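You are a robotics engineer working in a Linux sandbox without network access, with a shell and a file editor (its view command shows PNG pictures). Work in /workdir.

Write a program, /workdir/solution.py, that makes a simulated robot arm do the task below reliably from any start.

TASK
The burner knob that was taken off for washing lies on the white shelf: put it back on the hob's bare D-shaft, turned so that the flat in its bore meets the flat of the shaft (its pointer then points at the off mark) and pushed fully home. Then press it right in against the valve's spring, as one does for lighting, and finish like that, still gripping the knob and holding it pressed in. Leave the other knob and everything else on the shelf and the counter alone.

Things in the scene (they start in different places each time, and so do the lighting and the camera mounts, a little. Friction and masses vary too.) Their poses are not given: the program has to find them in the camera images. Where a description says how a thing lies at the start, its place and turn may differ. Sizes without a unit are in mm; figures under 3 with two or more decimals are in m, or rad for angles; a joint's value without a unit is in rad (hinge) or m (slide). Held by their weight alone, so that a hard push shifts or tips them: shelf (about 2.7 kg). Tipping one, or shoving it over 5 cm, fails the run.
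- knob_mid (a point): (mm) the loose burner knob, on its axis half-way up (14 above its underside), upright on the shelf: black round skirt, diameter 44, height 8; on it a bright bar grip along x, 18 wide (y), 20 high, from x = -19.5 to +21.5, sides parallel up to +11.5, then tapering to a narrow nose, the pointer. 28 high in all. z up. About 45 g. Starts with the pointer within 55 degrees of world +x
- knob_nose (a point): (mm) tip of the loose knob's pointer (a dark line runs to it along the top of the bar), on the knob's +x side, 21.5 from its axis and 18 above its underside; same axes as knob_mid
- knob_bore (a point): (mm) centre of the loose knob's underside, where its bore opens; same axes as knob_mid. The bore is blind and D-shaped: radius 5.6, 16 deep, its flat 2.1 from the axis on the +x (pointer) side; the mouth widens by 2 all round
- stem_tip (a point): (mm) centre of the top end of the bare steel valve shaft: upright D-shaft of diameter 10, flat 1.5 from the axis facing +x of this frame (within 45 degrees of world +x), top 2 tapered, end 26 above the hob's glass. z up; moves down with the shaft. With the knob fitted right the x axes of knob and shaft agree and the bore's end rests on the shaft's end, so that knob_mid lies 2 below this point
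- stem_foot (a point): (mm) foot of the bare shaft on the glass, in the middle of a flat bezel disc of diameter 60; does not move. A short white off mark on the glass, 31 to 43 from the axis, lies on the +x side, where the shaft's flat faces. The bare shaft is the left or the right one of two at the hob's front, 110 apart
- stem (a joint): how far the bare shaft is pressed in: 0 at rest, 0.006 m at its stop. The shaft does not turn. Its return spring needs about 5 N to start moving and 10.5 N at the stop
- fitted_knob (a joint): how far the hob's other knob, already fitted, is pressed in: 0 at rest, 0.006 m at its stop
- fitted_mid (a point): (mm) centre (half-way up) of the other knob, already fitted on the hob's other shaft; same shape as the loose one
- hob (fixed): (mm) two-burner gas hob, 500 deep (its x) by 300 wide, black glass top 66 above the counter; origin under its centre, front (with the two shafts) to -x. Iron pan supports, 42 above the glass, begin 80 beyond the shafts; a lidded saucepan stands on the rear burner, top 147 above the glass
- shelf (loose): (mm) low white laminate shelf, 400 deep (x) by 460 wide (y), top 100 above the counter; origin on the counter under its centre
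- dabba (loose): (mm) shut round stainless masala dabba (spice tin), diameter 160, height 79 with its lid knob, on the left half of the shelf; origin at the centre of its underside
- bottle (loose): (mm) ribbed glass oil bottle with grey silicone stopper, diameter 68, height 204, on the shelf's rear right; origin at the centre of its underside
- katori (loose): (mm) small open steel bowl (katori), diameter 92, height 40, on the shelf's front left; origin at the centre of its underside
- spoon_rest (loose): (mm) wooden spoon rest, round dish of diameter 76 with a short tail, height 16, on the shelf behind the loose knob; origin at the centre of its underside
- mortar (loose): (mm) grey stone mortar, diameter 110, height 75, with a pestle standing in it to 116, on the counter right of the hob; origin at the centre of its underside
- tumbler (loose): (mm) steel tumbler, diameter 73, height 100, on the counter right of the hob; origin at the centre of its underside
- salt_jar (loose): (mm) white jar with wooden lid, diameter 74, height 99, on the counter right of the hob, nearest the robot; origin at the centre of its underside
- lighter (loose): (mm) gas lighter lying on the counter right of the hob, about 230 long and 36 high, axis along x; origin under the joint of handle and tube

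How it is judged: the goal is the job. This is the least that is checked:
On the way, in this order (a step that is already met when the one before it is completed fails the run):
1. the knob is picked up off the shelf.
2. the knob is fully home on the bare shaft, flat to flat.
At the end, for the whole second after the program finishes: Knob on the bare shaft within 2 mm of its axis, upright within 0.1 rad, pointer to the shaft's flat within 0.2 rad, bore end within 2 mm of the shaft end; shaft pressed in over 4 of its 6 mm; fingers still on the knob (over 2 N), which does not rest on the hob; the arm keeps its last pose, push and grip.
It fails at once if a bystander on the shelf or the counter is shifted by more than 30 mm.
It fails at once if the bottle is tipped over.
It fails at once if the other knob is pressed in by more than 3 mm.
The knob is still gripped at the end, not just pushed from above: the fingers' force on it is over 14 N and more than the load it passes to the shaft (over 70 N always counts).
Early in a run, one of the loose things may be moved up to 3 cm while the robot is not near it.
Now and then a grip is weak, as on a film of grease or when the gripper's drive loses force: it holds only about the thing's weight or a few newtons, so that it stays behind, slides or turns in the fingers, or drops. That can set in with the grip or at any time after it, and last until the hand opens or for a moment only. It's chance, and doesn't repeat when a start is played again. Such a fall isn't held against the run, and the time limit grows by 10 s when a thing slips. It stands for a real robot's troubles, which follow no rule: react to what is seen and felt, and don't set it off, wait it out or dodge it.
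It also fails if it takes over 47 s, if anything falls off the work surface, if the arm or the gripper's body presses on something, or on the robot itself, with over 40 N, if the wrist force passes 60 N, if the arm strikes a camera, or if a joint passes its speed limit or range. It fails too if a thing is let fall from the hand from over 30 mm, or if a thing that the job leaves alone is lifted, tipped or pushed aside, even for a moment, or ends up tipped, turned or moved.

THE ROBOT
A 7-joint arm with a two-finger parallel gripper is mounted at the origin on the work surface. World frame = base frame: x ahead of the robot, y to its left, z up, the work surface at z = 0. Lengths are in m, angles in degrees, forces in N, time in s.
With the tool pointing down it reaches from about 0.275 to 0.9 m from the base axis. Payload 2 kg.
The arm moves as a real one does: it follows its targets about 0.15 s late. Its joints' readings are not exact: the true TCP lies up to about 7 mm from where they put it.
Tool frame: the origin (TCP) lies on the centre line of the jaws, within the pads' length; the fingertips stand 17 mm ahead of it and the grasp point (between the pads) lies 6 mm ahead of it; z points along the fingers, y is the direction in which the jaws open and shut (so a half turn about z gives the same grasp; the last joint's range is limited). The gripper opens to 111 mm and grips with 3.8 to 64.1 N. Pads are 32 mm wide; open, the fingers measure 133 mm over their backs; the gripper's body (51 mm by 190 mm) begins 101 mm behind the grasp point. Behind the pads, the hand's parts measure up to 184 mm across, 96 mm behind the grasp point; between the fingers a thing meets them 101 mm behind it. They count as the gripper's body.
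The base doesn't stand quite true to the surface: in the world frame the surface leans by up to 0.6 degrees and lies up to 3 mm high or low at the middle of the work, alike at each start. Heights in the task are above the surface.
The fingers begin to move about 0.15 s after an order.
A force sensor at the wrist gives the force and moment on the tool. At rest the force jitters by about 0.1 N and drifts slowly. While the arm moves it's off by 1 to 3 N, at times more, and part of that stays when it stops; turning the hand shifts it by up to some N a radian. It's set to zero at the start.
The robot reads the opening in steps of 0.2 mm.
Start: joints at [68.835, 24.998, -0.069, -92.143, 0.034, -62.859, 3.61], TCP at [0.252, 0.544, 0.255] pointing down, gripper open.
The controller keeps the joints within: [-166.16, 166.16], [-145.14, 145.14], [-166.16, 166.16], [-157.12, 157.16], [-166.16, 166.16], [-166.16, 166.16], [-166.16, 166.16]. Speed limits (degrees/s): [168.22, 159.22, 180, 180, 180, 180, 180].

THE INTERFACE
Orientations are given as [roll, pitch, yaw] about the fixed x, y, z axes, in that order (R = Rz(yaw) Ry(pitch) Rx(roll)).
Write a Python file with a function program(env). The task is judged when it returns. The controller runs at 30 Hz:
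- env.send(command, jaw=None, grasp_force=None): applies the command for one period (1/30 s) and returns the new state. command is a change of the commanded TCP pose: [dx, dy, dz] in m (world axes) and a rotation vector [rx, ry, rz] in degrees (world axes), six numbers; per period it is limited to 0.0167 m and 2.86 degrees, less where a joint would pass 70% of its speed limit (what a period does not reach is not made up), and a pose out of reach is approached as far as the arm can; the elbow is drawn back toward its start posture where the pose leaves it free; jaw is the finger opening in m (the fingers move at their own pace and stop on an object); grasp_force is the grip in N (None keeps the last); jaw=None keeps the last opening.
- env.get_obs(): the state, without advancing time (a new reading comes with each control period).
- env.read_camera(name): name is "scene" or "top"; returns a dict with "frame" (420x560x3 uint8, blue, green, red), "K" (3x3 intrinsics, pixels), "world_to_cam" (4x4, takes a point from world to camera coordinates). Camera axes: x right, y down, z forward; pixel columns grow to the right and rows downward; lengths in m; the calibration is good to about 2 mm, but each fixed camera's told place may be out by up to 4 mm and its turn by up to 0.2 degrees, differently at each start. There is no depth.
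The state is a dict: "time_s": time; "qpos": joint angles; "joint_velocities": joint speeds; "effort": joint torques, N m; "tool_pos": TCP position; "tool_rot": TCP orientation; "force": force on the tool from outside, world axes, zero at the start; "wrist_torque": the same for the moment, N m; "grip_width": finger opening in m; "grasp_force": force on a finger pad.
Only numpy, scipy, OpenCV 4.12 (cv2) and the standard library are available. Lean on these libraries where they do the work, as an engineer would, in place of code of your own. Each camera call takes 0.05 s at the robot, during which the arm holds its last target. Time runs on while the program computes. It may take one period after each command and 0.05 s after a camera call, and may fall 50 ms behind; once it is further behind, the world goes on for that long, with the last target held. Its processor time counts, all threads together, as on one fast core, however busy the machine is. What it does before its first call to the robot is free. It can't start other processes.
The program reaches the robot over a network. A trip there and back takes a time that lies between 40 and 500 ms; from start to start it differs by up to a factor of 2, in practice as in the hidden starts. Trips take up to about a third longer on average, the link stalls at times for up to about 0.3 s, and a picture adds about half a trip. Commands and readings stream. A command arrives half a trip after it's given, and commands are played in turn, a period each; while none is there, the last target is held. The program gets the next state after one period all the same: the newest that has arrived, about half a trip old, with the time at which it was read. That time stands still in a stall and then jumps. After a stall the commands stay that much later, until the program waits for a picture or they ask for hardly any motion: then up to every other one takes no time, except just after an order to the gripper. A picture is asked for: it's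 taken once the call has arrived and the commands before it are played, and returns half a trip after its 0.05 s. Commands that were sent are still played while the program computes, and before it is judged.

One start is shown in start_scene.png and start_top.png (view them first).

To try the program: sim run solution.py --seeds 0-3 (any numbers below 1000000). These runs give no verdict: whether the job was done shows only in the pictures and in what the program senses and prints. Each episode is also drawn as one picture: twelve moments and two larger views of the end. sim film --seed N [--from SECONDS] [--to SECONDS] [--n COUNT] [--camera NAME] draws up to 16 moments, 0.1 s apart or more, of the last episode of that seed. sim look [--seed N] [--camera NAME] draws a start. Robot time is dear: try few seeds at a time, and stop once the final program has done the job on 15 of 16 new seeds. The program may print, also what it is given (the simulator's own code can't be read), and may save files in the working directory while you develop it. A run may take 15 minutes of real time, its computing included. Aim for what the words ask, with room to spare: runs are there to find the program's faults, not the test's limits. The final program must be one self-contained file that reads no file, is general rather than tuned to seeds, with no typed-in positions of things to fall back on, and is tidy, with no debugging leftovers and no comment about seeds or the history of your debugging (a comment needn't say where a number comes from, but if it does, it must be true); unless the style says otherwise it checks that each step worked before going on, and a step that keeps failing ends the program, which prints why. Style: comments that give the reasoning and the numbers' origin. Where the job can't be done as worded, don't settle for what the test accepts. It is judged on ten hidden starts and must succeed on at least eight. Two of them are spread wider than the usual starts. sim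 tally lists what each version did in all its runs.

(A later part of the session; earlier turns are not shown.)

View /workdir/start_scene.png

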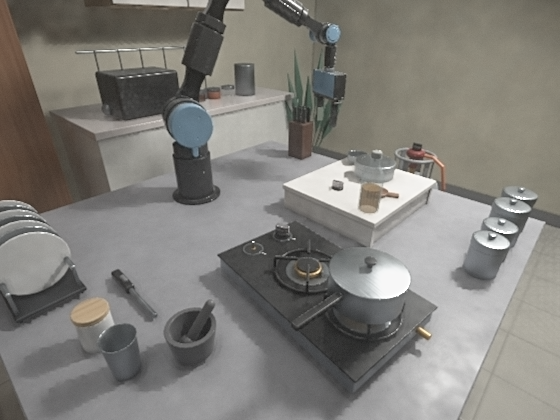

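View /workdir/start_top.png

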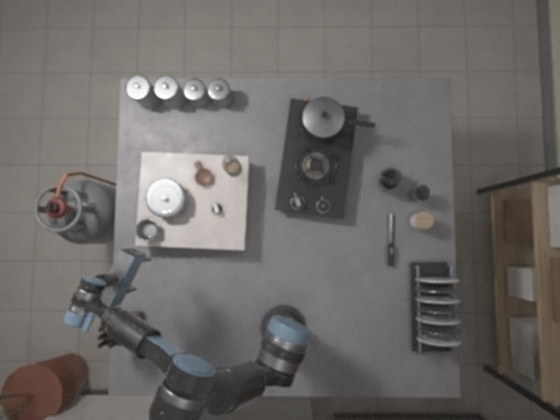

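```bash
cd /workdir; cat > shaft.py <<'E'
from scipy.optimize import minimize
from scipy.spatial.transform import Rotation
RING = 0.0285
def find_shaft(views):
    a = np.arange(-19, 20) * CELL
    r = np.hypot(*np.meshgrid(a, a))
    ring = np.abs(r - RING) < 0.002
    def match(view, T):
        m = cv2.matchTemplate(view.plan(view.gray, GLASS_Z), T, cv2.TM_CCOEFF_NORMED)
        return np.pad(m, 19)
    score = match(views[0], smooth(ring + 2.0 * (r < 0.005), 0.003)) + cv2.dilate(match(views[1], smooth(ring, 0.002)), disc(0.030))
    (xy, best), = peaks(score, 1, 0.03)
    out=[]
    circle = unit(np.linspace(0, 2 * np.pi, 72, endpoint=False)).T
    for v in views:
        def ridge(c):
            on, a, b = (v.sample(c + q * circle, GLASS_Z) for q in (RING, RING - 0.008, RING + 0.008))
            d = on - (a + b) / 2
            return -np.mean(np.arcsinh(d/15))
        g=np.mgrid[-7:8,-7:8].reshape(2,-1).T*.002+xy if v.name=='scene' else [xy]
        c0=min(g,key=ridge)
        c = minimize(ridge, c0, method="Nelder-Mead", options=dict(initial_simplex=c0+np.array([[0,0],[.002,0],[0,.002]]), xatol=1e-4, fatol=1)).x
        ang = np.radians(np.arange(-110, 110.1, .5))
        prof = v.sample(c + np.linspace(.035, .042, 8)[:, None, None] * unit(ang).T, GLASS_Z).mean(0)
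        from scipy.ndimage import gaussian_filter1d as gf
        prof = gf(prof, 6) - gf(prof, 30)
        out.append((c, ang[prof.argmax()], prof.max()))
    return best,out
E
cat vis.py shaft.py > t3.py; cat >> t3.py <<'E'
import pickle,time
for s in range(24):
    d=pickle.load(open('data/s%d.pkl'%s,'rb'))
    V=[View(c,d[c]) for c in ('top','scene')]
    t=time.process_time();b,o=find_shaft(V)
    print(s,round(b,2),o[0][0].round(4),((o[1][0]-o[0][0])*1000).round(1),np.degrees([o[0][1],o[1][1]]),round(o[0][2]),round(o[1][2]),round(time.process_time()-t,2))
E
python3 t3.py
cat > arm.py <<'E'
DT=1/30
LOG=[]
class Arm:
    def __init__(s,env):
        s.env=env; s.obs=env.get_obs(); s.pos=s.obs['tool_pos'].copy(); s.yaw=np.radians(s.obs['tool_rot'][2]); s.tag=''
    def step(s,d=(0,0,0),dy=0.,jaw=None,force=None):
        s.pos=s.pos+d; s.yaw+=dy
        o=s.obs=s.env.send([*d,0,0,np.degrees(dy)],jaw=jaw,grasp_force=force)
        LOG.append((s.tag,s.pos.copy(),s.yaw,o))
    def wait(s,t,**k):
        for _ in range(round(t/DT)): s.step(**k)
    def move(s,p,yaw=None,v=.25,**k):
        d=np.array(p)-s.pos; a=0 if yaw is None else yaw-s.yaw
        n=int(max(np.linalg.norm(d)/v,abs(a)/.9,np.sqrt(np.linalg.norm(d)*4),.15)/DT)+1
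        u=np.diff((1-np.cos(np.linspace(0,np.pi,n+1)))/2)
        for w in u: s.step(d*w,a*w,**k)
    def touch(s,d,v,dist,thr=4):
        d=np.array(d,float); f0=np.mean([l[3]['force'] for l in LOG[-5:]],0)
        for i in range(int(dist/v/DT)):
            s.step(d*v*DT)
            if -(s.obs['force']-f0)@d>thr: return s.obs['tool_pos'].copy()
E
cat vis.py shaft.py arm.py > e1.py; cat >> e1.py <<'E'
import pickle
def program(env):
  try:
    A=Arm(env)
    V=[View(c,env.read_camera(c)) for c in ('top','scene')]
    xy=peaks(dark_spots(V[0],.108)[0],1,.04)[0][0]
    p,f,_=fit_knob(V,xy,.1,np.radians([-60,-20,20,60]))
    k=xy+p[:2]; ky=p[4]; b,o=find_shaft(V); s=o[0][0]; sy=o[0][1]
    print(k,np.degrees(ky),o)
    A.tag='go';A.move([*k,.2],ky,jaw=.05); A.tag='down';A.move([*k,.134]); A.wait(.4)
    A.tag='close';A.wait(1,jaw=.022,force=10)
    A.tag='skirt';c=A.touch([0,0,-1],.01,.025); print('skirt',c); A.wait(.6)
    A.move([*A.pos[:2],c[2]+.001]);A.wait(.3); A.tag='grip';A.wait(1,jaw=0,force=40); z=c[2]
    A.tag='lift';A.move([*k,z+.04]);A.tag='carry';A.move([*s,z+.04],sy);A.wait(.3)
    ex,ey=unit(sy),unit(sy+np.pi/2)
    A.tag='pre';A.move([*(s+ey*.013),z+.002]);A.wait(.5)
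    pics=[env.read_camera(c) for c in ('top','scene')];A.wait(.2)
    A.tag='top';c=A.touch([0,0,-1],.01,.025); print('top',c); A.wait(.8); zt=c[2]
    P=[]
    A.tag='up';A.move([*A.pos[:2],zt+.004])
    for a in (90,180,270):
        u=unit(sy+np.radians(a))
        A.tag='mv';A.move([*(s+u*.040),zt+.004]);A.move([*A.pos[:2],zt-.005]);A.wait(.4)
        A.tag='side%d'%a;c=A.touch([*-u,0],.01,.028);print(a,c); A.wait(.6);P.append(c[:2])
        A.tag='back';A.move([*(c[:2]+u*.004),zt-.005]);A.move([*A.pos[:2],zt+.004])
    r=least_squares(lambda q:np.linalg.norm(np.array(P)-q[:2],axis=1)-q[2],[*s,.027]).x;print(r,r[:2]-s)
    A.tag='mv';A.move([*r[:2],zt+.004]);A.wait(.5)
    A.tag='ins';c=A.touch([0,0,-1],.012,.03,12);print(c,zt);A.wait(1)
  finally:
    pickle.dump((LOG,pics),open('log.pkl','wb'))
E
sim run e1.py --seeds 1
cat > plot.py <<'E'
import pickle,numpy as np,sys
np.set_printoptions(linewidth=200,suppress=True,precision=1,floatmode='fixed')
L=pickle.load(open('log.pkl','rb'))[0]
for i,(t,p,y,o) in enumerate(L):
    if i%3==0: print(t,'%.2f'%o['time_s'],p*1000,(o['tool_pos']-p)*1000,'F',o['force'],'M',o['wrist_torque']*1000,'%.1f %.1f'%(o['grip_width']*1000,o['grasp_force']))
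E
python3 plot.py > p.txt; wc p.txt; head -c 29000 p.txt
```

```text
0 1.43 [ 0.541  -0.0991] [-15.    6.8] [8. 6.] 29 47 0.03
1 1.33 [ 0.5055 -0.0629] [ 2.7 -7. ] [0.5 0. ] 21 64 0.03
2 1.36 [ 0.5094 -0.1036] [-9.3  6.5] [-36.  -37.5] 15 44 0.03
3 1.38 [ 0.4824 -0.143 ] [-3.8  5.2] [-21.  -22.5] 18 61 0.03
4 1.37 [ 0.5586 -0.0706] [-9.5  3.6] [-28.5 -30.5] 20 63 0.03
5 1.27 [ 0.5358 -0.1572] [-3.5  1.5] [-35. -35.] 20 67 0.03
6 1.47 [ 0.5168 -0.2239] [-4.   5.4] [-14.  -15.5] 16 36 0.03
7 1.41 [ 0.5335 -0.0324] [-10.   10.4] [18.  15.5] 20 30 0.03
8 1.53 [ 0.5057 -0.1688] [2.7 3.1] [-4.5 -5. ] 19 43 0.03
9 1.35 [ 0.5557 -0.2536] [-11.6   4.2] [34.  31.5] 16 77 0.03
10 1.4 [ 0.56   -0.1145] [-2.2  7. ] [20.  15.5] 18 34 0.03
11 1.42 [ 0.4756 -0.1824] [-1.1  1.8] [-33. -34.] 21 74 0.03
12 1.2 [ 0.5012 -0.0189] [ 2.7 -4. ] [-31. -33.] 20 67 0.03
13 1.38 [ 0.5584 -0.0354] [-12.   -0.5] [-38.  -39.5] 18 74 0.03
14 1.39 [ 0.5476 -0.2475] [-4.5  2.5] [22.  18.5] 19 49 0.03
15 1.42 [ 0.524  -0.1377] [-1.4  0.4] [-19.5 -20.5] 13 65 0.03
16 1.33 [ 0.5197 -0.1039] [5.1 6.5] [21. 20.] 13 53 0.03
17 1.44 [ 0.5364 -0.2407] [ 4.4 -3.9] [106.   3.] 2 43 0.03
18 1.21 [ 0.5031 -0.1522] [-0.4 -0.4] [ 0.5 -4. ] 22 31 0.03
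19 1.44 [ 0.5105 -0.1251] [-16.4   3.4] [-2.  -6.5] 19 53 0.03
20 1.42 [ 0.4976 -0.2216] [-0.5  4.7] [ 34.5 -24.5] 23 5 0.03
21 1.43 [ 0.5377 -0.1657] [-12.3   2.3] [-33.5 -34.5] 13 50 0.03
22 1.54 [ 0.5072 -0.2602] [-5.6  6.5] [26.5 23.5] 20 28 0.03
23 1.43 [ 0.5394 -0.0592] [-5.6  5.2] [-25.5 -27.5] 18 60 0.03
seed 1: ran (31.0 s, 0.33 s of it while the program computed)
  peaks (forces smoothed over 0.04 s; joint_speed as a share of its limit): {'wrist_N': 49.86, 'joint_speed': 0.19}
  printed:
    [0.52686667 0.29701557] 37.19207162219862 [(array([ 0.5055999 , -0.06294715]), np.float64(0.0), np.float32(21.263702)), (array([ 0.5080491 , -0.06983528]), np.float64(0.0), np.float32(63.245644))]
    skirt [0.52695342 0.29700804 0.12452184]
    top [ 0.50571431 -0.04996348  0.11631909]
    90 [ 0.50564372 -0.03980102  0.1112089 ]
    180 [ 0.48339564 -0.06294006  0.11099319]
    270 [ 0.50571527 -0.09156166  0.11140574]
    [ 0.50939823 -0.0656762   0.02614615] [ 0.00379833 -0.00272905]
    None 0.11631908924744709
seed 1 drawn, picture: /workdir/pics/film_29_1.png
1 run
  285  5480 28264 p.txt
go 0.69 [252.4 544.2 255.4] [-0.3  0.3  0.1] F [-0.0 -0.0  0.0] M [ 4.2 -4.6 -0.4] 111.1 0.0
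go 0.80 [257.4 539.7 254.4] [-5.3  4.8  1.1] F [0.1 0.0 0.0] M [-3.1 13.8  8.0] 111.1 0.0
go 0.91 [268.2 530.0 252.2] [-16.0  14.5   3.3] F [-0.1  0.3 -0.3] M [ 6.1 28.9  1.4] 111.1 0.0
go 1.00 [284.2 515.5 249.0] [-30.7  28.2   6.5] F [-0.7  0.7  0.9] M [64.7 52.6 18.4] 99.5 0.0
go 1.09 [304.9 496.9 244.8] [-45.7  41.6   9.3] F [-1.7  1.3  0.4] M [67.1 77.2  2.9] 75.2 0.0
go 1.20 [329.2 475.0 239.9] [-56.3  50.8  11.3] F [-0.9  0.7 -0.4] M [54.9 56.2  6.5] 53.4 0.0
go 1.31 [356.2 450.7 234.4] [-63.3  57.4  13.0] F [-1.3  1.0  1.5] M [40.7 48.0 11.5] 50.3 0.0
go 1.42 [384.7 425.1 228.7] [-67.5  61.3  14.2] F [ 0.3  0.0 -0.1] M [11.7 15.3 13.4] 50.1 0.0
go 1.47 [413.3 399.3 222.9] [-84.3  76.5  17.9] F [-0.3  1.2 -1.2] M [20.8 25.4 -2.2] 50.1 0.0
go 1.62 [440.9 374.4 217.3] [-72.5  66.3  17.0] F [-2.3  1.9 -1.3] M [10.5 31.2  4.3] 50.1 0.0
go 1.71 [466.3 351.6 212.2] [-71.8  65.5  17.1] F [-2.0 -0.9 -0.8] M [-0.1 -2.5 -0.5] 50.1 0.0
go 1.82 [488.3 331.7 207.8] [-63.7  56.8  14.7] F [-0.9  0.5  0.8] M [-31.5   6.6  -6.0] 50.1 0.0
go 1.91 [506.0 315.8 204.2] [-57.0  50.0  13.0] F [-0.5 -0.0  1.1] M [-25.1 -19.4   5.6] 50.1 0.0
go 2.00 [518.6 304.5 201.7] [-47.1  40.7  10.9] F [-1.3 -0.7 -0.7] M [-30.4 -39.7   2.1] 50.1 0.0
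go 2.12 [525.5 298.2 200.3] [-30.3  24.9   7.2] F [-1.8 -0.7 -0.6] M [-58.9 -35.6  -7.5] 50.1 0.0
down 2.21 [526.9 297.0 199.4] [-17.6  12.9   5.0] F [-0.6  0.1 -0.6] M [-37.2 -34.6  -1.0] 50.1 0.0
down 2.30 [526.9 297.0 190.3] [-7.1  3.3 11.9] F [-0.6 -0.9 -0.0] M [-52.8 -48.3  -3.6] 50.1 0.0
down 2.41 [526.9 297.0 173.4] [-1.0 -1.6 27.1] F [-1.5 -1.4  0.3] M [-76.4 -42.0  10.3] 50.1 0.0
down 2.51 [526.9 297.0 154.4] [ 0.6  0.2 43.4] F [-2.3 -0.0  1.2] M [3.2 0.8 3.3] 50.1 0.0
down 2.61 [526.9 297.0 139.6] [ 0.7  2.2 48.2] F [-2.2 -0.2  2.0] M [4.3 7.4 3.5] 50.1 0.0
down 2.71 [526.9 297.0 134.0] [-0.1  2.0 36.2] F [-1.9 -1.8  0.7] M [-4.4 20.1  3.2] 50.1 0.0
down 2.80 [526.9 297.0 134.0] [-0.8  1.4 19.0] F [-2.3 -1.0  0.5] M [ 0.8 12.9  1.6] 50.1 0.0
down 2.92 [526.9 297.0 134.0] [-1.6  0.7  3.5] F [-2.6 -1.0 -1.2] M [-4.1 13.2  5.6] 50.1 0.0
down 3.00 [526.9 297.0 134.0] [-1.3  0.4 -0.1] F [-2.7 -0.9 -0.5] M [ 4.9 15.2 -5.5] 50.1 0.0
down 3.09 [526.9 297.0 134.0] [-0.2  0.3 -0.2] F [-2.2 -0.5 -0.1] M [ 1.9 -4.7  7.1] 50.1 0.0
close 3.21 [526.9 297.0 134.0] [0.2 0.3 0.3] F [-1.7 -0.7 -0.4] M [ 9.0  6.7 12.9] 50.1 0.0
close 3.31 [526.9 297.0 134.0] [0.3 0.3 0.5] F [-2.1 -0.5 -0.1] M [ 9.0 10.5  4.0] 50.1 0.0
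close 3.42 [526.9 297.0 134.0] [0.2 0.1 0.3] F [-1.9 -0.4  0.2] M [-5.2 10.0 10.5] 48.0 0.0
close 3.51 [526.9 297.0 134.0] [0.1 0.1 0.2] F [-2.3 -0.5 -0.0] M [ 7.9 12.3  5.6] 29.2 0.0
close 3.60 [526.9 297.0 134.0] [ 0.1 -0.0  0.1] F [-1.9 -0.6 -0.1] M [-21.8 -20.9   4.6] 23.0 0.1
close 3.69 [526.9 297.0 134.0] [ 0.1 -0.0  0.1] F [-1.9 -0.8  0.2] M [-36.3  -3.7  10.4] 22.0 0.1
close 3.81 [526.9 297.0 134.0] [ 0.1 -0.0  0.1] F [-2.1 -0.6 -0.0] M [-17.5  -5.8   4.9] 22.0 0.1
close 3.91 [526.9 297.0 134.0] [ 0.1 -0.0  0.0] F [-2.0 -0.6  0.3] M [-19.9 -14.4   6.7] 22.0 0.1
close 4.01 [526.9 297.0 134.0] [ 0.1 -0.0  0.0] F [-2.0 -0.4  0.0] M [-13.7 -20.8  11.6] 22.0 0.1
close 4.12 [526.9 297.0 134.0] [0.1 0.0 0.0] F [-2.0 -0.5  0.2] M [-17.2 -21.0   5.0] 22.0 0.1
skirt 4.21 [526.9 297.0 133.0] [0.1 0.0 1.0] F [-1.9 -0.6  0.0] M [ -8.3 -15.2  -7.3] 22.0 0.1
skirt 4.30 [526.9 297.0 132.0] [ 0.1 -0.0  2.0] F [-2.2 -0.5  0.1] M [-26.0  -8.1   4.4] 22.0 0.1
skirt 4.41 [526.9 297.0 131.0] [0.1 0.0 2.7] F [-2.2 -0.7  0.4] M [-24.7   2.3   4.2] 22.0 0.1
skirt 4.51 [526.9 297.0 130.0] [0.2 0.1 3.2] F [-2.1 -0.8  0.0] M [-27.0  -5.7   5.4] 22.0 0.1
skirt 4.62 [526.9 297.0 129.0] [0.3 0.1 3.6] F [-2.0 -0.9  0.1] M [-39.6  -2.9   5.6] 22.0 0.1
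skirt 4.70 [526.9 297.0 128.0] [0.3 0.2 3.9] F [-2.2 -1.1  0.0] M [-13.1   0.1   0.8] 22.0 0.1
skirt 4.81 [526.9 297.0 127.0] [0.3 0.1 3.4] F [-2.0 -0.7  0.4] M [-21.8 -10.0  -6.6] 22.0 0.1
skirt 4.92 [526.9 297.0 126.0] [0.1 0.0 2.9] F [-1.9 -0.9  0.1] M [-26.2 -10.1  -5.9] 22.0 0.1
skirt 5.00 [526.9 297.0 125.0] [ 0.1 -0.0  2.9] F [-2.2 -1.4  0.5] M [-30.3  -0.8   0.5] 22.0 0.1
skirt 5.12 [526.9 297.0 124.0] [ 0.1 -0.0  2.7] F [-1.9 -0.9  0.6] M [-22.6 -13.2   5.2] 22.0 0.1
skirt 5.21 [526.9 297.0 123.0] [ 0.1 -0.0  2.8] F [-1.8 -0.8  0.5] M [-19.7 -19.0  -3.2] 22.0 0.1
skirt 5.31 [526.9 297.0 122.0] [ 0.1 -0.0  2.8] F [-2.1 -0.7  0.5] M [-25.6 -18.4  10.3] 22.0 0.1
skirt 5.42 [526.9 297.0 121.7] [0.1 0.0 2.8] F [-5.5 -1.2 16.3] M [  25.3 1020.3   37.6] 22.0 8.1
skirt 5.51 [526.9 297.0 121.7] [0.6 0.2 2.7] F [-4.8 -1.4 18.3] M [ 10.5 835.5   9.4] 22.0 9.0
skirt 5.60 [526.9 297.0 121.7] [1.1 0.3 2.7] F [-5.3 -1.4 21.1] M [-12.0 939.3   8.5] 22.0 10.5
skirt 5.70 [526.9 297.0 121.7] [1.3 0.4 2.7] F [-5.8 -1.6 24.9] M [   6.7 1107.8    9.9] 22.0 12.4
skirt 5.79 [526.9 297.0 121.7] [1.5 0.4 2.7] F [-6.5 -1.8 28.1] M [  -0.6 1240.0    5.0] 22.0 14.0
skirt 5.91 [526.9 297.0 121.7] [1.6 0.4 2.6] F [-7.1 -1.7 32.0] M [  14.1 1415.6    9.5] 22.0 16.0
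skirt 6.01 [526.9 297.0 123.0] [1.8 0.5 1.3] F [-7.4 -1.8 33.5] M [  -2.4 1471.2   -1.0] 22.0 16.7
skirt 6.10 [526.9 297.0 125.5] [ 1.9  0.5 -1.2] F [-6.9 -1.8 31.7] M [ -33.8 1349.4   10.5] 22.0 15.7
skirt 6.21 [526.9 297.0 125.5] [ 1.9  0.5 -1.2] F [-6.0 -1.9 25.3] M [ -88.3 1105.7   10.8] 22.0 12.5
skirt 6.30 [526.9 297.0 125.5] [ 1.8  0.5 -1.0] F [-0.7 -0.6  5.5] M [  72.0 -248.7  -18.1] 22.0 2.7
skirt 6.40 [526.9 297.0 125.5] [ 1.3  0.5 -0.9] F [-1.6 -0.5  3.5] M [  40.3 -132.9    9.7] 22.0 1.6
grip 6.51 [526.9 297.0 125.5] [ 0.5  0.2 -0.9] F [-1.4 -0.8  2.0] M [ 47.1 -75.8  -7.6] 22.0 1.0
grip 6.61 [526.9 297.0 125.5] [-0.1 -0.0 -0.9] F [-1.8 -0.6  0.0] M [ 13.1 -20.2  11.3] 22.0 0.2
grip 6.72 [526.9 297.0 125.5] [-0.3 -0.2 -0.7] F [-2.0 -1.2  0.2] M [-36.2  -1.7   0.9] 20.0 0.0
grip 6.80 [526.9 297.0 125.5] [-0.3 -0.1 -0.5] F [-2.0 -0.5 -0.8] M [7.1 0.6 1.3] 17.9 40.0
grip 6.89 [526.9 297.0 125.5] [-0.2 -0.1 -0.3] F [-2.0 -0.8 -0.5] M [-1.0 10.5  9.9] 17.9 40.0
grip 7.01 [526.9 297.0 125.5] [-0.1 -0.1 -0.1] F [-1.8 -0.8 -0.5] M [-1.8 13.8  2.5] 17.9 40.0
grip 7.11 [526.9 297.0 125.5] [-0.0 -0.0 -0.1] F [-1.8 -0.4 -0.4] M [0.0 5.6 2.2] 17.9 40.0
grip 7.21 [526.9 297.0 125.5] [ 0.0 -0.0 -0.0] F [-1.9 -0.8 -0.5] M [ 4.4 13.5  6.1] 17.9 40.0
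grip 7.30 [526.9 297.0 125.5] [ 0.0 -0.0 -0.0] F [-1.9 -0.7 -0.7] M [-4.5 15.3  2.1] 17.9 40.0
grip 7.40 [526.9 297.0 125.5] [ 0.0 -0.1  0.0] F [-1.7 -0.7 -0.5] M [ 9.9 12.1 -3.2] 17.9 40.0
lift 7.49 [526.9 297.0 131.2] [-0.0 -0.1 -5.7] F [-1.9 -0.7 -0.6] M [ -2.3  -2.2 -10.2] 17.9 40.0
lift 7.61 [526.9 297.0 145.0] [ -0.0  -0.1 -19.5] F [-2.0 -0.6 -0.5] M [-3.1  8.7  4.4] 17.9 40.0
lift 7.72 [526.9 297.0 158.8] [ -0.7  -0.5 -32.0] F [-1.8 -0.7 -1.0] M [-1.6  6.9  4.5] 17.9 40.0
lift 7.80 [526.9 297.0 164.5] [ -1.7  -1.1 -31.8] F [-2.9 -1.2 -0.6] M [-22.7  27.5  -0.5] 17.9 40.0
carry 7.89 [526.6 292.9 164.5] [ -0.5   3.5 -19.3] F [-2.1 -0.6 -1.2] M [ 9.1 11.1  0.5] 17.9 40.0
carry 8.02 [525.9 280.8 164.5] [ 2.1 16.8 -2.6] F [-2.3 -0.0  1.3] M [-8.1  5.3 -9.9] 17.9 40.0
carry 8.12 [524.7 261.1 164.5] [ 3.3 35.7  1.6] F [-1.9  0.0  0.5] M [ 62.3 -14.5  -7.7] 17.9 40.0
carry 8.18 [523.2 234.9 164.5] [ 4.1 59.2  1.1] F [-1.9  0.4  0.0] M [ 97.4 -12.2   0.7] 17.9 40.0
carry 8.32 [521.3 203.3 164.5] [ 3.3 71.7 -1.5] F [-3.1  0.1 -0.8] M [104.8   6.2  -3.8] 17.9 40.0
carry 8.41 [519.2 167.7 164.5] [ 4.6 86.6 -1.3] F [-1.3 -0.3  0.0] M [75.6 12.2  1.0] 17.9 40.0
carry 8.49 [517.0 129.9 164.5] [  6.0 101.6  -0.4] F [-1.9  0.4 -1.7] M [59.4  6.0 -0.5] 17.9 40.0
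carry 8.61 [514.7  91.4 164.5] [  6.6 102.5   0.5] F [-3.0  1.1 -1.7] M [46.6 22.3  6.8] 17.9 40.0
carry 8.72 [512.5  54.1 164.5] [  6.5 100.8   0.7] F [-3.6 -0.7 -1.4] M [24.2 24.5 -6.4] 17.9 40.0
carry 8.81 [510.5  19.7 164.5] [  6.5 100.4   0.9] F [-2.6 -1.3 -0.7] M [13.8 10.6 -9.1] 17.9 40.0
carry 8.88 [508.7 -10.2 164.5] [  6.7 104.9   0.9] F [-4.0 -1.5 -0.6] M [ -4.1  16.5 -15.0] 17.9 40.0
carry 9.02 [507.3 -34.4 164.5] [ 4.9 76.7  1.0] F [-4.9 -1.9 -1.8] M [-32.7  21.9 -27.5] 17.9 40.0
carry 9.11 [506.3 -51.6 164.5] [ 3.8 63.3  0.9] F [-4.9 -1.7 -0.5] M [-56.0  28.6 -15.6] 17.9 40.0
carry 9.21 [505.7 -61.1 164.5] [ 2.5 43.9  1.2] F [-4.5 -1.0  0.6] M [-68.4  28.2 -20.0] 17.9 40.0
carry 9.29 [505.6 -62.9 164.5] [ 1.0 26.2  1.5] F [-4.3 -0.0 -0.4] M [-91.7  15.5 -18.3] 17.9 40.0
carry 9.41 [505.6 -62.9 164.5] [-0.9  7.1  1.2] F [-5.6 -0.8 -1.3] M [-114.2   52.9  -24.3] 17.9 40.0
carry 9.50 [505.6 -62.9 164.5] [-0.9 -0.1  0.9] F [-5.2 -1.2 -0.9] M [-103.5   35.6  -29.9] 17.9 40.0
pre 9.62 [505.6 -62.8 164.0] [-0.4 -0.6  0.9] F [-5.3 -0.1 -0.2] M [  4.2   5.4 -19.8] 17.9 40.0
pre 9.68 [505.6 -60.1 156.3] [ 0.1 -2.1  8.2] F [-5.0 -0.2 -0.5] M [ 17.0  34.5 -26.9] 17.9 40.0
pre 9.81 [505.6 -55.7 143.2] [ 0.5 -5.8 20.8] F [-5.2 -0.4  0.1] M [ 13.2  21.3 -20.4] 17.9 40.0
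pre 9.92 [505.6 -51.6 131.3] [ 1.0 -9.4 30.4] F [-5.5 -0.6  0.2] M [-28.3  25.9 -38.3] 17.9 40.0
pre 10.01 [505.6 -49.9 126.5] [ 1.3 -8.8 27.8] F [-4.8 -0.1  0.5] M [  2.9  17.6 -22.7] 17.9 40.0
pre 10.11 [505.6 -49.9 126.5] [ 0.4 -5.3 14.7] F [-5.0 -0.3  0.1] M [  5.6   7.2 -23.1] 17.9 40.0
pre 10.21 [505.6 -49.9 126.5] [-1.0 -1.8  3.2] F [-4.9 -0.3 -0.8] M [ 40.1  34.4 -37.4] 17.9 40.0
pre 10.32 [505.6 -49.9 126.5] [-1.1  0.3 -1.0] F [-4.8 -0.5 -0.9] M [ 21.0  25.1 -30.9] 17.9 40.0
pre 10.41 [505.6 -49.9 126.5] [-0.2  0.7 -0.9] F [-5.1 -0.3 -0.5] M [ 16.7  26.8 -32.8] 17.9 40.0
pre 10.51 [505.6 -49.9 126.5] [ 0.2  0.4 -0.1] F [-4.7 -0.3 -0.3] M [  4.2  12.3 -31.5] 17.9 40.0
pre 11.03 [505.6 -49.9 126.5] [ 0.1 -0.1  0.1] F [-4.9 -0.0 -0.4] M [  9.0  20.5 -16.5] 17.9 40.0
pre 11.13 [505.6 -49.9 126.5] [ 0.1 -0.1  0.1] F [-5.0 -0.1 -0.3] M [  0.3  25.0 -21.7] 17.9 40.0
top 11.24 [505.6 -49.9 125.5] [0.1 0.1 0.9] F [-5.0 -0.1 -0.8] M [  4.7  24.6 -32.8] 17.9 40.0
top 11.34 [505.6 -49.9 124.5] [0.1 0.2 1.9] F [-5.1 -0.3 -0.7] M [  3.2  30.3 -32.2] 17.9 40.0
top 11.44 [505.6 -49.9 123.5] [0.2 0.1 2.6] F [-4.9 -0.7 -0.6] M [  1.9  24.0 -29.4] 17.9 40.0
top 11.53 [505.6 -49.9 122.5] [ 0.2 -0.0  3.1] F [-4.8 -0.7 -0.5] M [-11.9  23.1 -32.2] 17.9 40.0
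top 11.64 [505.6 -49.9 121.5] [ 0.4 -0.0  3.5] F [-4.9 -0.5 -0.5] M [ -2.1  34.2 -36.9] 17.9 40.0
top 11.72 [505.6 -49.9 120.5] [ 0.4 -0.0  3.8] F [-5.0 -0.8 -0.5] M [ -2.7  31.5 -38.5] 17.9 40.0
top 11.82 [505.6 -49.9 119.5] [ 0.3 -0.0  3.4] F [-5.1 -0.4 -0.6] M [  1.4  23.8 -34.9] 17.9 40.0
top 11.94 [505.6 -49.9 118.5] [ 0.1 -0.0  2.9] F [-5.0 -0.6 -0.4] M [  8.3  20.2 -36.2] 17.9 40.0
top 12.04 [505.6 -49.9 117.5] [ 0.1 -0.0  2.8] F [-4.6 -0.6 -0.4] M [ 11.4  28.3 -35.2] 17.9 40.0
top 12.14 [505.6 -49.9 116.5] [ 0.1 -0.0  2.7] F [-5.1 -0.3 -0.6] M [  0.0  23.5 -30.3] 17.9 40.0
top 12.22 [505.6 -49.9 115.5] [ 0.1 -0.0  2.9] F [-5.1 -0.3 -0.0] M [  1.3  30.4 -30.3] 17.9 40.0
top 12.35 [505.6 -49.9 114.5] [ 0.1 -0.0  2.7] F [-4.9 -0.6 -0.4] M [  2.9  18.3 -25.4] 17.9 40.0
top 12.44 [505.6 -49.9 113.5] [ 0.1 -0.0  2.8] F [-5.5  0.0  4.9] M [ 60.3 169.8 -27.2] 17.9 40.0
top 12.55 [505.6 -49.9 113.5] [ 0.2 -0.1  2.1] F [-5.9  0.2  5.6] M [ 39.2 240.0 -36.3] 17.9 40.0
top 12.62 [505.6 -49.9 113.5] [ 0.2 -0.1  1.4] F [-6.2  0.5  6.0] M [ 59.0 250.1 -44.0] 17.9 40.0
top 12.75 [505.6 -49.9 113.5] [ 0.2 -0.1  0.5] F [-6.5  0.4  6.7] M [ 49.1 252.5 -44.7] 17.9 40.0
top 12.84 [505.6 -49.9 113.5] [ 0.2 -0.1  0.3] F [-6.2  0.7  6.8] M [ 59.8 258.6 -44.5] 17.9 40.0
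top 12.93 [505.6 -49.9 113.5] [ 0.2 -0.1  0.1] F [-6.3  0.8  7.0] M [ 76.1 254.0 -32.8] 17.9 40.0
top 13.03 [505.6 -49.9 113.5] [ 0.2 -0.1 -0.1] F [-6.1  0.7  7.3] M [ 67.4 224.1 -47.3] 17.9 40.0
top 13.13 [505.6 -49.9 113.5] [ 0.2 -0.1 -0.2] F [-6.1  0.5  7.6] M [ 75.7 222.7 -37.7] 17.9 40.0
top 13.24 [505.6 -49.9 113.5] [ 0.2 -0.1 -0.4] F [-6.0  0.5  7.6] M [ 82.4 197.3 -31.9] 17.9 40.0
up 13.32 [505.6 -49.9 118.0] [ 0.2 -0.1 -5.0] F [-5.8  0.8  7.5] M [ 88.6 171.6 -41.2] 17.9 40.0
mv 13.44 [505.6 -49.3 120.3] [ 0.2 -0.7 -7.4] F [-6.0  0.5  7.5] M [ 95.4 176.1 -33.4] 17.9 40.0
mv 13.54 [505.6 -40.6 120.3] [ 0.2 -9.4 -6.5] F [-4.4  0.8  6.3] M [ 143.9 -204.2  -22.8] 17.9 40.0
mv 13.62 [505.6 -28.5 120.3] [  0.2 -21.5  -3.9] F [-3.8 -0.4  2.2] M [ -28.8 -142.3   -9.1] 17.9 40.0
mv 13.75 [505.6 -22.9 120.3] [ -0.2 -24.5  -1.2] F [-4.8 -1.5 -0.2] M [-101.7   60.5  -38.1] 17.9 40.0
mv 13.83 [505.6 -22.9 115.8] [  0.3 -17.1   3.9] F [-4.3 -1.2 -1.2] M [-53.3  18.9 -35.8] 17.9 40.0
mv 13.92 [505.6 -22.9 111.3] [ 0.2 -7.1  8.5] F [-5.4  0.2 -0.3] M [ 62.1  32.7 -33.4] 17.9 40.0
mv 14.04 [505.6 -22.9 111.3] [0.2 1.1 7.9] F [-5.0  0.1  0.4] M [ 83.0  36.8 -26.2] 17.9 40.0
mv 14.14 [505.6 -22.9 111.3] [0.7 1.3 4.5] F [-5.0 -0.2 -0.2] M [  9.9  13.5 -26.6] 17.9 40.0
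mv 14.24 [505.6 -22.9 111.3] [-0.4  0.5  0.8] F [-5.2 -0.1 -0.3] M [ 18.6  33.3 -22.4] 17.9 40.0
< truncated lines 171-176 >
...11.3] [ 0.0  2.8 -0.1] F [-5.1 -0.1 -0.5] M [ 15.0  25.6 -30.8] 17.9 40.0
side90 14.93 [505.6 -28.9 111.3] [ 0.1  2.8 -0.0] F [-5.3 -0.2 -0.5] M [ 10.7  20.4 -25.0] 17.9 40.0
side90 15.04 [505.6 -29.9 111.3] [0.1 2.7 0.0] F [-5.1 -0.2 -0.5] M [  8.9  28.1 -32.5] 17.9 40.0
side90 15.12 [505.6 -30.9 111.3] [0.1 2.9 0.0] F [-5.4 -0.5 -0.3] M [  1.9  31.1 -24.8] 17.9 40.0
side90 15.25 [505.6 -31.9 111.3] [0.1 2.7 0.0] F [-5.2 -0.1 -1.0] M [  6.3  35.6 -27.7] 17.9 40.0
side90 15.34 [505.6 -32.9 111.3] [0.1 2.7 0.0] F [-5.0 -0.3 -1.0] M [  3.5  33.2 -32.5] 17.9 40.0
side90 15.43 [505.6 -33.9 111.3] [0.1 2.8 0.0] F [-5.2 -0.4 -0.2] M [  6.6  22.9 -25.4] 17.9 40.0
side90 15.53 [505.6 -34.9 111.3] [0.1 2.8 0.0] F [-5.2 -0.1 -0.8] M [ 13.8  24.1 -39.0] 17.9 40.0
side90 15.63 [505.6 -35.9 111.3] [0.1 2.8 0.0] F [-5.3 -0.4 -0.9] M [  8.3  26.3 -32.7] 17.9 40.0
side90 15.74 [505.6 -36.9 111.3] [0.1 2.8 0.0] F [-5.4  0.1 -0.9] M [  6.3  34.1 -16.0] 17.9 40.0
side90 15.82 [505.6 -37.9 111.3] [0.1 3.0 0.0] F [-5.3  0.1 -1.0] M [ -2.5  25.5 -36.3] 17.9 40.0
side90 15.93 [505.6 -38.9 111.3] [0.1 3.0 0.0] F [-5.5  0.0 -0.5] M [  7.5  44.1 -21.1] 17.9 40.0
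side90 16.04 [505.6 -39.9 111.3] [ 0.1  2.9 -0.0] F [-5.6 -0.2 -0.8] M [  1.1  31.1 -37.8] 17.9 40.0
side90 16.13 [505.6 -40.9 111.3] [ 0.1  3.0 -0.0] F [-5.7 -0.3 -0.7] M [  4.2  10.3 -33.8] 17.9 40.0
side90 16.23 [505.6 -41.9 111.3] [ 0.0  3.0 -0.0] F [-5.4 -0.1 -0.5] M [  0.7  31.9 -33.8] 17.9 40.0
side90 16.32 [505.6 -42.9 111.3] [ 0.0  3.2 -0.1] F [-5.2  3.1  0.3] M [765.2  44.4 -12.5] 17.9 40.0
side90 16.43 [505.6 -43.3 111.3] [ 0.1  3.4 -0.1] F [-5.5  5.8  0.7] M [1434.8   77.3  -11.2] 17.9 40.0
side90 16.55 [505.6 -43.3 111.3] [ 0.1  3.2 -0.2] F [-5.5  9.2  0.7] M [2207.4    4.9   15.0] 17.9 40.0
side90 16.64 [505.6 -43.3 111.3] [ 0.1  3.1 -0.3] F [-5.0 10.7  1.9] M [2611.1   34.6   11.5] 17.9 40.0
side90 16.74 [505.6 -43.3 111.3] [ 0.1  3.1 -0.4] F [-5.2 10.7 -0.6] M [2625.1   43.4   19.1] 17.9 40.0
side90 16.83 [505.6 -43.3 111.3] [ 0.1  3.1 -0.4] F [-5.5 10.4 -0.6] M [2574.9   75.8   20.6] 17.9 40.0
side90 16.94 [505.6 -43.3 111.3] [ 0.1  3.1 -0.4] F [-5.7 10.2  0.3] M [2506.0   86.0   12.4] 17.9 40.0
back 17.04 [505.6 -41.4 111.3] [ 0.1  1.2 -0.4] F [-5.8  9.6 -0.3] M [2455.7   94.3   12.8] 17.9 40.0
back 17.14 [505.6 -36.3 111.3] [ 0.1 -3.9 -0.4] F [-5.7  9.5 -1.1] M [2390.8  116.3    1.5] 17.9 40.0
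back 17.24 [505.6 -35.8 113.6] [ 0.1 -4.3 -2.6] F [-5.4  8.2 -2.3] M [2079.8   81.6    0.1] 17.9 40.0
back 17.34 [505.6 -35.8 119.7] [ 0.2 -3.6 -8.5] F [-5.3 -0.9 -1.3] M [-44.4  20.3 -29.0] 17.9 40.0
mv 17.43 [503.7 -37.1 120.3] [ 2.4 -0.0 -8.7] F [-5.0 -0.2 -0.9] M [ 33.3  -7.8 -29.3] 17.9 40.0
mv 17.52 [494.3 -43.5 120.3] [10.6  7.5 -6.7] F [-4.9 -0.1 -1.3] M [ 19.0  61.1 -35.5] 17.9 40.0
mv 17.64 [481.2 -52.4 120.3] [24.0 16.3 -1.1] F [-5.5 -0.2 -0.7] M [ 16.0  34.9 -37.8] 17.9 40.0
mv 17.75 [470.0 -60.0 120.3] [32.6 22.0  0.7] F [-4.3  0.7  0.2] M [ 75.0 -52.9 -12.7] 17.9 40.0
mv 17.84 [465.6 -62.9 120.3] [28.5 19.6 -0.0] F [-4.1  0.8 -0.5] M [ 45.4 -36.5 -30.6] 17.9 40.0
mv 17.93 [465.6 -62.9 115.8] [17.5 12.4  4.1] F [-4.8  0.3 -0.7] M [ 15.4  52.8 -26.7] 17.9 40.0
mv 18.03 [465.6 -62.9 111.3] [5.6 3.4 9.4] F [-5.8 -0.2 -0.6] M [-50.1 115.6 -15.6] 17.9 40.0
mv 18.14 [465.6 -62.9 111.3] [ 1.3 -0.5  9.6] F [-5.3 -0.9 -0.0] M [-39.8  82.0 -44.0] 17.9 40.0
mv 18.24 [465.6 -62.9 111.3] [ 1.5 -1.0  6.2] F [-4.6 -0.1  0.4] M [  1.0   7.3 -35.0] 17.9 40.0
mv 18.33 [465.6 -62.9 111.3] [ 0.4 -0.7  1.8] F [-4.6 -0.3 -0.9] M [  1.9  36.0 -32.9] 17.9 40.0
mv 18.45 [465.6 -62.9 111.3] [-0.3 -0.2 -0.5] F [-5.6 -0.0 -0.6] M [  7.5  29.7 -29.9] 17.9 40.0
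side180 18.54 [466.6 -62.9 111.3] [-1.0 -0.1 -0.5] F [-5.2 -0.2 -0.2] M [ -4.7  11.1 -33.4] 17.9 40.0
side180 18.65 [467.6 -62.9 111.3] [-2.0 -0.1 -0.6] F [-5.3 -0.2 -0.4] M [ -1.4  10.8 -36.8] 17.9 40.0
side180 18.74 [468.6 -62.9 111.3] [-3.0  0.1 -0.6] F [-5.3 -0.3 -0.4] M [  5.9  17.5 -38.7] 17.9 40.0
side180 18.85 [469.6 -62.9 111.3] [-3.0  0.2 -0.2] F [-4.9 -0.0 -0.3] M [ 13.5  27.2 -34.1] 17.9 40.0
side180 18.94 [470.6 -62.9 111.3] [-2.6  0.2  0.4] F [-5.2 -0.7 -0.4] M [ -3.3  36.2 -28.6] 17.9 40.0
side180 19.05 [471.6 -62.9 111.3] [-2.2  0.2  0.7] F [-5.1 -0.3 -0.7] M [ -4.6  17.0 -43.6] 17.9 40.0
side180 19.14 [472.6 -62.9 111.3] [-2.4  0.2  0.4] F [-5.1 -0.8 -0.6] M [  0.3  33.4 -33.6] 17.9 40.0
side180 19.23 [473.6 -62.9 111.3] [-2.7  0.2  0.2] F [-5.1 -0.6 -0.5] M [  3.7  31.7 -41.2] 17.9 40.0
side180 19.35 [474.6 -62.9 111.3] [-2.5  0.1  0.0] F [-5.1 -0.2 -0.8] M [ 19.8  26.9 -22.1] 17.9 40.0
side180 19.43 [475.6 -62.9 111.3] [-2.7  0.1  0.0] F [-5.1 -0.4 -0.6] M [ 15.0  26.2 -34.0] 17.9 40.0
side180 19.52 [476.6 -62.9 111.3] [-2.8  0.0  0.0] F [-5.2 -0.8 -0.8] M [  7.2  17.0 -36.0] 17.9 40.0
side180 19.63 [477.6 -62.9 111.3] [-2.7  0.0  0.0] F [-5.4 -0.5 -0.7] M [  6.0  25.6 -36.4] 17.9 40.0
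side180 19.75 [478.6 -62.9 111.3] [-2.5  0.0  0.0] F [-5.5 -0.7 -0.6] M [  3.9  26.3 -30.3] 17.9 40.0
side180 19.84 [479.6 -62.9 111.3] [-2.6  0.0  0.0] F [-5.3 -0.7 -0.6] M [  7.9  27.9 -36.5] 17.9 40.0
side180 19.94 [480.6 -62.9 111.3] [-2.6 -0.0  0.0] F [-5.3 -0.4 -0.7] M [ 13.7  26.7 -40.1] 17.9 40.0
side180 20.04 [481.6 -62.9 111.3] [-2.6 -0.0  0.0] F [-5.7 -0.4 -0.5] M [  5.7  25.2 -43.7] 17.9 40.0
side180 20.14 [482.6 -62.9 111.3] [-2.6 -0.0  0.0] F [-5.5 -0.3 -0.6] M [ 13.7  31.0 -27.3] 17.9 40.0
side180 20.24 [483.6 -62.9 111.3] [-2.6 -0.0  0.0] F [-5.4 -0.3 -0.7] M [ 11.4  38.8 -31.6] 17.9 40.0
side180 20.34 [484.6 -62.9 111.3] [-2.6 -0.0  0.0] F [-5.2 -0.2 -0.8] M [  0.9  28.3 -31.2] 17.9 40.0
side180 20.43 [485.6 -62.9 111.3] [-2.7 -0.0  0.0] F [-5.1 -0.0 -1.1] M [ -0.3  28.1 -33.1] 17.9 40.0
side180 20.55 [486.6 -62.9 111.3] [-3.4  0.0 -0.1] F [-7.2 -0.4 -0.3] M [  9.6 517.7 -48.0] 17.9 40.0
side180 20.64 [487.6 -62.9 111.3] [-4.2  0.0 -0.3] F [-9.0 -0.3  0.2] M [ 13.4 945.8 -44.9] 17.9 40.0
side180 20.74 [487.9 -62.9 111.3] [-4.4  0.0 -0.4] F [-11.5  -0.5   0.8] M [   4.2 1518.7  -54.7] 17.9 40.0
side180 20.85 [487.9 -62.9 111.3] [-4.3  0.0 -0.6] F [-13.0  -0.6   1.0] M [  13.4 1846.0  -64.6] 17.9 40.0
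side180 20.93 [487.9 -62.9 111.3] [-4.3  0.0 -0.8] F [-13.4  -0.6   1.1] M [  18.6 1977.7  -72.9] 17.9 40.0
side180 21.05 [487.9 -62.9 111.3] [-4.3  0.0 -0.9] F [-13.5  -0.5   0.9] M [  11.5 2011.8  -52.7] 17.9 40.0
side180 21.14 [487.9 -62.9 111.3] [-4.3  0.0 -0.9] F [-13.6  -0.6   0.7] M [  16.6 2021.3  -69.1] 17.9 40.0
side180 21.24 [487.9 -62.9 111.3] [-4.3  0.0 -0.9] F [-13.3  -0.5   1.0] M [  13.6 2036.9  -60.5] 17.9 40.0
back 21.34 [485.8 -62.9 111.3] [-2.1  0.0 -0.9] F [-13.8  -0.4   0.8] M [  14.4 2036.9  -58.2] 17.9 40.0
back 21.45 [480.0 -62.9 111.3] [ 3.7  0.0 -0.9] F [-13.7  -0.4   1.1] M [  24.4 2057.0  -61.3] 17.9 40.0
back 21.54 [479.4 -62.9 113.6] [ 4.2 -0.0 -3.3] F [-10.9  -0.2   0.6] M [  58.9 1415.2  -54.0] 17.9 40.0
back 21.62 [479.4 -62.9 119.7] [ 3.9 -0.1 -9.7] F [-7.1 -0.1 -0.8] M [ 87.0 460.7 -28.9] 17.9 40.0
mv 21.71 [480.7 -64.9 120.3] [ 1.7  1.9 -9.6] F [-5.3 -0.3 -0.4] M [  6.4   9.4 -35.2] 17.9 40.0
mv 21.84 [486.8 -74.3 120.3] [-6.6 11.3 -4.8] F [-5.2 -0.2 -0.2] M [  3.1  46.8 -13.8] 17.9 40.0
mv 21.93 [495.4 -87.4 120.3] [-15.2  24.3  -0.9] F [-5.6  0.1 -0.6] M [ 32.0  78.4 -29.3] 17.9 40.0
mv 22.04 [502.7 -98.6 120.3] [-18.8  31.3   1.4] F [-5.3  0.5 -0.4] M [ 93.8  85.6 -27.2] 17.9 40.0
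mv 22.13 [ 505.6 -102.9  120.3] [-15.3  25.9   1.8] F [-4.9  0.6 -1.0] M [ 48.2  55.5 -34.3] 17.9 40.0
mv 22.21 [ 505.6 -102.9  115.8] [-9.4 15.9  5.5] F [-4.4 -0.2 -0.5] M [  3.1   3.6 -28.0] 17.9 40.0
mv 22.34 [ 505.6 -102.9  111.3] [-2.3  1.6  8.1] F [-5.0 -1.2 -0.1] M [-102.2  -22.7  -25.5] 17.9 40.0
mv 22.44 [ 505.6 -102.9  111.3] [-1.1 -1.4  6.5] F [-5.4 -0.6 -0.2] M [-37.2  95.4 -27.0] 17.9 40.0
mv 22.53 [ 505.6 -102.9  111.3] [ 0.2 -0.9  3.6] F [-5.0 -0.1 -0.3] M [  3.1 -12.1 -23.6] 17.9 40.0
mv 22.64 [ 505.6 -102.9  111.3] [-0.2 -0.2  0.6] F [-5.6 -0.6 -0.4] M [ 13.5  36.4 -29.3] 17.9 40.0
mv 22.73 [ 505.6 -102.9  111.3] [-0.2  0.1  0.0] F [-5.2 -0.4 -0.5] M [  7.0  29.1 -31.6] 17.9 40.0
side270 22.83 [ 505.6 -101.9  111.3] [ 0.1 -0.8 -0.0] F [-5.0 -0.2 -0.3] M [ 11.7  14.9 -19.3] 17.9 40.0
side270 22.94 [ 505.6 -100.9  111.3] [ 0.1 -1.6 -0.1] F [-4.9  0.1 -0.4] M [  4.2   8.3 -25.0] 17.9 40.0
side270 23.05 [505.6 -99.9 111.3] [-0.0 -2.3 -0.2] F [-5.2  0.1 -0.6] M [  0.4  17.7 -22.8] 17.9 40.0
side270 23.14 [505.6 -98.9 111.3] [-0.1 -2.6 -0.4] F [-5.2 -0.1 -0.4] M [  0.9  17.1 -18.4] 17.9 40.0
side270 23.24 [505.6 -97.9 111.3] [-0.1 -2.6 -0.4] F [-5.0 -0.3 -0.3] M [ -7.0  22.0 -29.2] 17.9 40.0
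side270 23.34 [505.6 -96.9 111.3] [-0.0 -2.5 -0.3] F [-5.6 -0.4 -0.4] M [  7.2  17.3 -25.4] 17.9 40.0
side270 23.44 [505.6 -95.9 111.3] [ 0.0 -2.6 -0.1] F [-5.1 -0.4 -0.8] M [ 11.4  26.0 -27.4] 17.9 40.0
side270 23.55 [505.6 -94.9 111.3] [ 0.1 -2.5  0.0] F [-5.0 -0.2 -0.3] M [  8.8  27.4 -27.9] 17.9 40.0
side270 23.64 [505.6 -93.9 111.3] [ 0.1 -2.6  0.0] F [-5.3 -0.3 -0.5] M [  8.5  30.8 -32.7] 17.9 40.0
side270 23.75 [505.6 -92.9 111.3] [ 0.1 -2.6  0.0] F [-5.1 -0.4 -0.5] M [ -0.4  16.2 -27.3] 17.9 40.0
side270 23.83 [505.6 -91.9 111.3] [ 0.1 -2.8  0.0] F [-4.8 -0.7 -0.5] M [ -1.9  19.1 -25.7] 17.9 40.0
side270 23.94 [505.6 -90.9 111.3] [ 0.1 -2.7  0.0] F [-4.6 -0.3 -0.7] M [ 22.1  27.8 -33.8] 17.9 40.0
side270 24.04 [505.6 -89.9 111.3] [ 0.1 -2.7  0.0] F [-5.0 -0.1 -0.7] M [ 11.7  27.3 -25.6] 17.9 40.0
side270 24.14 [505.6 -88.9 111.3] [ 0.1 -2.8  0.0] F [-5.4 -1.8 -0.8] M [-426.2   59.1  -41.5] 17.9 40.0
side270 24.25 [505.6 -88.3 111.3] [ 0.1 -3.2  0.1] F [-5.5 -6.3 -0.6] M [-1452.9   147.0   -36.5] 17.9 40.0
side270 24.32 [505.6 -88.3 111.3] [ 0.1 -3.0  0.1] F [-5.8 -9.1 -1.1] M [-2039.5   193.5   -58.6] 17.9 40.0
side270 24.45 [505.6 -88.3 111.3] [ 0.1 -2.8  0.2] F [ -6.0 -11.8  -1.6] M [-2835.1   199.5   -84.8] 17.9 40.0
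side270 24.54 [505.6 -88.3 111.3] [ 0.1 -2.8  0.2] F [ -5.7 -12.3  -2.0] M [-2909.3   180.5   -81.7] 17.9 40.0
side270 24.64 [505.6 -88.3 111.3] [ 0.1 -2.8  0.2] F [ -5.7 -12.1  -2.2] M [-2881.7   167.8   -84.9] 17.9 40.0
side270 24.74 [505.6 -88.3 111.3] [ 0.1 -2.8  0.2] F [ -5.5 -12.0  -1.9] M [-2877.9   168.9   -76.2] 17.9 40.0
back 24.84 [505.6 -88.8 111.3] [ 0.1 -2.3  0.2] F [ -5.8 -11.9  -1.9] M [-2828.2   151.3   -73.2] 17.9 40.0
back 24.94 [505.7 -93.7 111.3] [0.0 2.7 0.2] F [ -5.6 -11.6  -2.1] M [-2787.3   143.0   -75.0] 17.9 40.0
back 25.04 [505.7 -95.6 111.9] [-0.0  4.4 -0.4] F [ -5.5 -10.5  -2.1] M [-2536.2    88.6   -75.4] 17.9 40.0
back 25.14 [505.7 -95.6 118.1] [-0.2  3.8 -6.6] F [-4.8 -0.6 -0.4] M [-91.6  21.8 -21.7] 17.9 40.0
mv 25.23 [505.8 -95.0 120.3] [-0.3  2.0 -8.8] F [-5.2 -0.3 -0.5] M [  4.2  26.7 -24.8] 17.9 40.0
mv 25.34 [506.8 -86.8 120.3] [-1.8 -7.7 -6.4] F [-5.3 -0.4 -1.1] M [ -9.9  40.2 -23.8] 17.9 40.0
mv 25.44 [508.3 -74.4 120.3] [ -2.4 -20.0  -2.0] F [-5.4 -1.0 -0.1] M [-41.6  26.5 -21.8] 17.9 40.0
mv 25.54 [509.3 -66.3 120.3] [ -2.4 -25.3   0.3] F [-5.4 -1.7 -1.3] M [-86.5  55.3 -45.0] 17.9 40.0
mv 25.65 [509.4 -65.7 120.3] [ -0.8 -15.5   0.6] F [-5.3 -0.5 -0.7] M [-15.3  24.4 -34.6] 17.9 40.0
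mv 25.73 [509.4 -65.7 120.3] [ 0.2 -6.9  0.4] F [-4.7 -0.6 -0.9] M [ 65.3  10.6 -38.1] 17.9 40.0
mv 25.83 [509.4 -65.7 120.3] [0.5 0.3 0.2] F [-4.9  0.4 -0.1] M [ 82.4  16.7 -32.7] 17.9 40.0
mv 25.94 [509.4 -65.7 120.3] [0.4 0.9 0.1] F [-5.1 -0.1 -0.4] M [ 22.3  24.2 -16.8] 17.9 40.0
mv 26.04 [509.4 -65.7 120.3] [0.2 0.4 0.1] F [-4.9 -0.5 -0.5] M [  3.2  20.5 -26.7] 17.9 40.0
ins 26.13 [509.4 -65.7 119.5] [ 0.1 -0.1  0.9] F [-5.3 -0.5 -0.9] M [ -3.6  27.9 -39.0] 17.9 40.0
ins 26.24 [509.4 -65.7 118.3] [ 0.0 -0.4  2.0] F [-4.9 -0.4 -0.9] M [ -0.7  32.3 -23.8] 17.9 40.0
ins 26.35 [509.4 -65.7 117.1] [-0.2 -0.4  3.2] F [-4.9 -0.5 -0.7] M [  6.3  22.4 -33.7] 17.9 40.0
ins 26.44 [509.4 -65.7 115.9] [-0.1 -0.5  4.0] F [-5.1 -0.3 -0.7] M [ 15.5  32.4 -29.5] 17.9 40.0
ins 26.54 [509.4 -65.7 114.7] [ 0.1 -0.4  4.1] F [-5.3 -0.4 -0.9] M [  3.6  43.4 -36.8] 17.9 40.0
ins 26.65 [509.4 -65.7 113.5] [ 0.0 -0.2  3.5] F [-5.2 -0.4 -0.1] M [  4.4  19.8 -26.8] 17.9 40.0
ins 26.73 [509.4 -65.7 112.3] [-0.0 -0.2  3.5] F [-5.4 -0.5 -0.2] M [ 13.2  20.8 -29.3] 17.9 40.0
ins 26.80 [509.4 -65.7 111.1] [-0.0 -0.2  3.8] F [-5.4 -0.7 -0.2] M [  7.7  18.4 -30.4] 17.9 40.0
ins 26.93 [509.4 -65.7 109.9] [ 0.1 -0.3  3.4] F [-5.2 -0.3 -0.2] M [  3.6  13.8 -33.6] 17.9 40.0
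ins 27.04 [509.4 -65.7 108.7] [-0.0 -0.1  3.5] F [-5.2 -0.1 -0.4] M [ 11.5  25.8 -30.6] 17.9 40.0
ins 27.14 [509.4 -65.7 107.5] [ 0.1 -0.1  4.2] F [-5.1 -0.4 -0.5] M [  9.6  24.0 -32.5] 17.9 40.0
ins 27.23 [509.4 -65.7 106.3] [ 0.2 -0.1  4.7] F [-5.0 -0.5 -0.3] M [ 12.9  21.8 -31.2] 17.9 40.0
ins 27.34 [509.4 -65.7 105.1] [ 0.1 -0.0  4.5] F [-4.9 -0.2 -0.5] M [  1.1  27.4 -35.4] 17.9 40.0
ins 27.44 [509.4 -65.7 103.9] [ 0.1 -0.0  4.4] F [-5.3  0.0 -0.5] M [  4.9  28.8 -31.7] 17.9 40.0
ins 27.52 [509.4 -65.7 102.7] [ 0.0 -0.0  4.6] F [-5.4 -0.5 -0.4] M [  7.3  26.2 -27.3] 17.9 40.0
ins 27.64 [509.4 -65.7 101.5] [ 0.1 -0.0  4.4] F [-4.9 -0.3 -0.8] M [  1.0  28.6 -24.6] 17.9 40.0
ins 27.73 [509.4 -65.7 100.3] [ 0.1 -0.0  4.6] F [-5.1 -0.1 -0.5] M [  0.1  14.7 -27.5] 17.9 40.0
ins 27.83 [509.4 -65.7  99.1] [ 0.1 -0.0  4.6] F [-5.0 -0.1 -0.2] M [  6.8  10.4 -29.4] 17.9 40.0
ins 27.94 [509.4 -65.7  97.9] [ 0.1 -0.0  4.5] F [-5.0 -0.0 -0.3] M [  6.8  19.2 -30.7] 17.9 40.0
ins 28.04 [509.4 -65.7  96.7] [ 0.1 -0.0  4.5] F [-4.9 -0.1 -0.4] M [ 13.9  18.0 -32.0] 17.9 40.0
ins 28.14 [509.4 -65.7  95.5] [ 0.1 -0.0  4.6] F [-5.4  0.3  4.7] M [130.8 156.7 -25.5] 17.9 40.0
ins 28.24 [509.4 -65.7  94.3] [ 0.3 -0.1  4.8] F [-5.7 -0.0  5.5] M [ 69.9 241.1 -26.4] 17.9 40.0
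ins 28.33 [509.4 -65.7  93.1] [ 0.3 -0.1  5.0] F [-5.6 -0.2  6.2] M [ 91.4 254.8 -18.8] 17.9 40.0
ins 28.43 [509.4 -65.7  91.9] [ 0.3 -0.1  5.1] F [-6.4 -0.4  7.4] M [110.1 300.9 -34.8] 17.9 40.0
ins 28.53 [509.4 -65.7  90.7] [ 0.3 -0.1  5.1] F [-6.4  0.1  8.7] M [146.2 360.9 -35.0] 17.9 40.0
ins 28.64 [509.4 -65.7  90.3] [ 0.3 -0.1  4.3] F [-6.6 -0.1  9.4] M [176.3 405.6 -27.8] 17.9 40.0
ins 28.75 [509.4 -65.7  90.3] [ 0.3 -0.2  3.6] F [-9.0  2.1 31.9] M [559.3 982.3 -44.1] 17.9 40.0
ins 28.82 [509.4 -65.7  90.3] [ 0.4 -0.2  3.5] F [-10.8   2.7  38.0] M [ 673.5 1391.1  -36.6] 17.9 40.0
ins 28.93 [509.4 -65.7  90.3] [ 0.4 -0.2  3.4] F [-13.0   3.6  48.5] M [ 856.1 1897.7  -42.0] 17.9 40.0
ins 29.04 [509.4 -65.7  90.3] [ 0.4 -0.2  3.4] F [-13.2   3.6  48.8] M [ 859.0 1919.6  -47.5] 17.9 40.0
ins 29.15 [509.4 -65.7  90.3] [ 0.4 -0.2  3.4] F [-13.2   3.8  48.8] M [ 874.2 1970.8  -34.9] 17.9 40.0
ins 29.25 [509.4 -65.7  90.3] [ 0.4 -0.2  3.4] F [-13.3   3.7  49.0] M [ 861.0 1967.2  -27.4] 17.9 40.0
ins 29.33 [509.4 -65.7  90.3] [ 0.4 -0.2  3.4] F [-13.2   3.5  48.8] M [ 861.5 1965.1  -39.4] 17.9 40.0
ins 29.43 [509.4 -65.7  90.3] [ 0.4 -0.2  3.4] F [-13.2   3.8  48.8] M [ 866.8 1956.7  -20.6] 17.9 40.0
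ins 29.54 [509.4 -65.7  90.3] [ 0.4 -0.2  3.4] F [-13.3   3.6  49.0] M [ 859.4 1963.9  -34.2] 17.9 40.0
```

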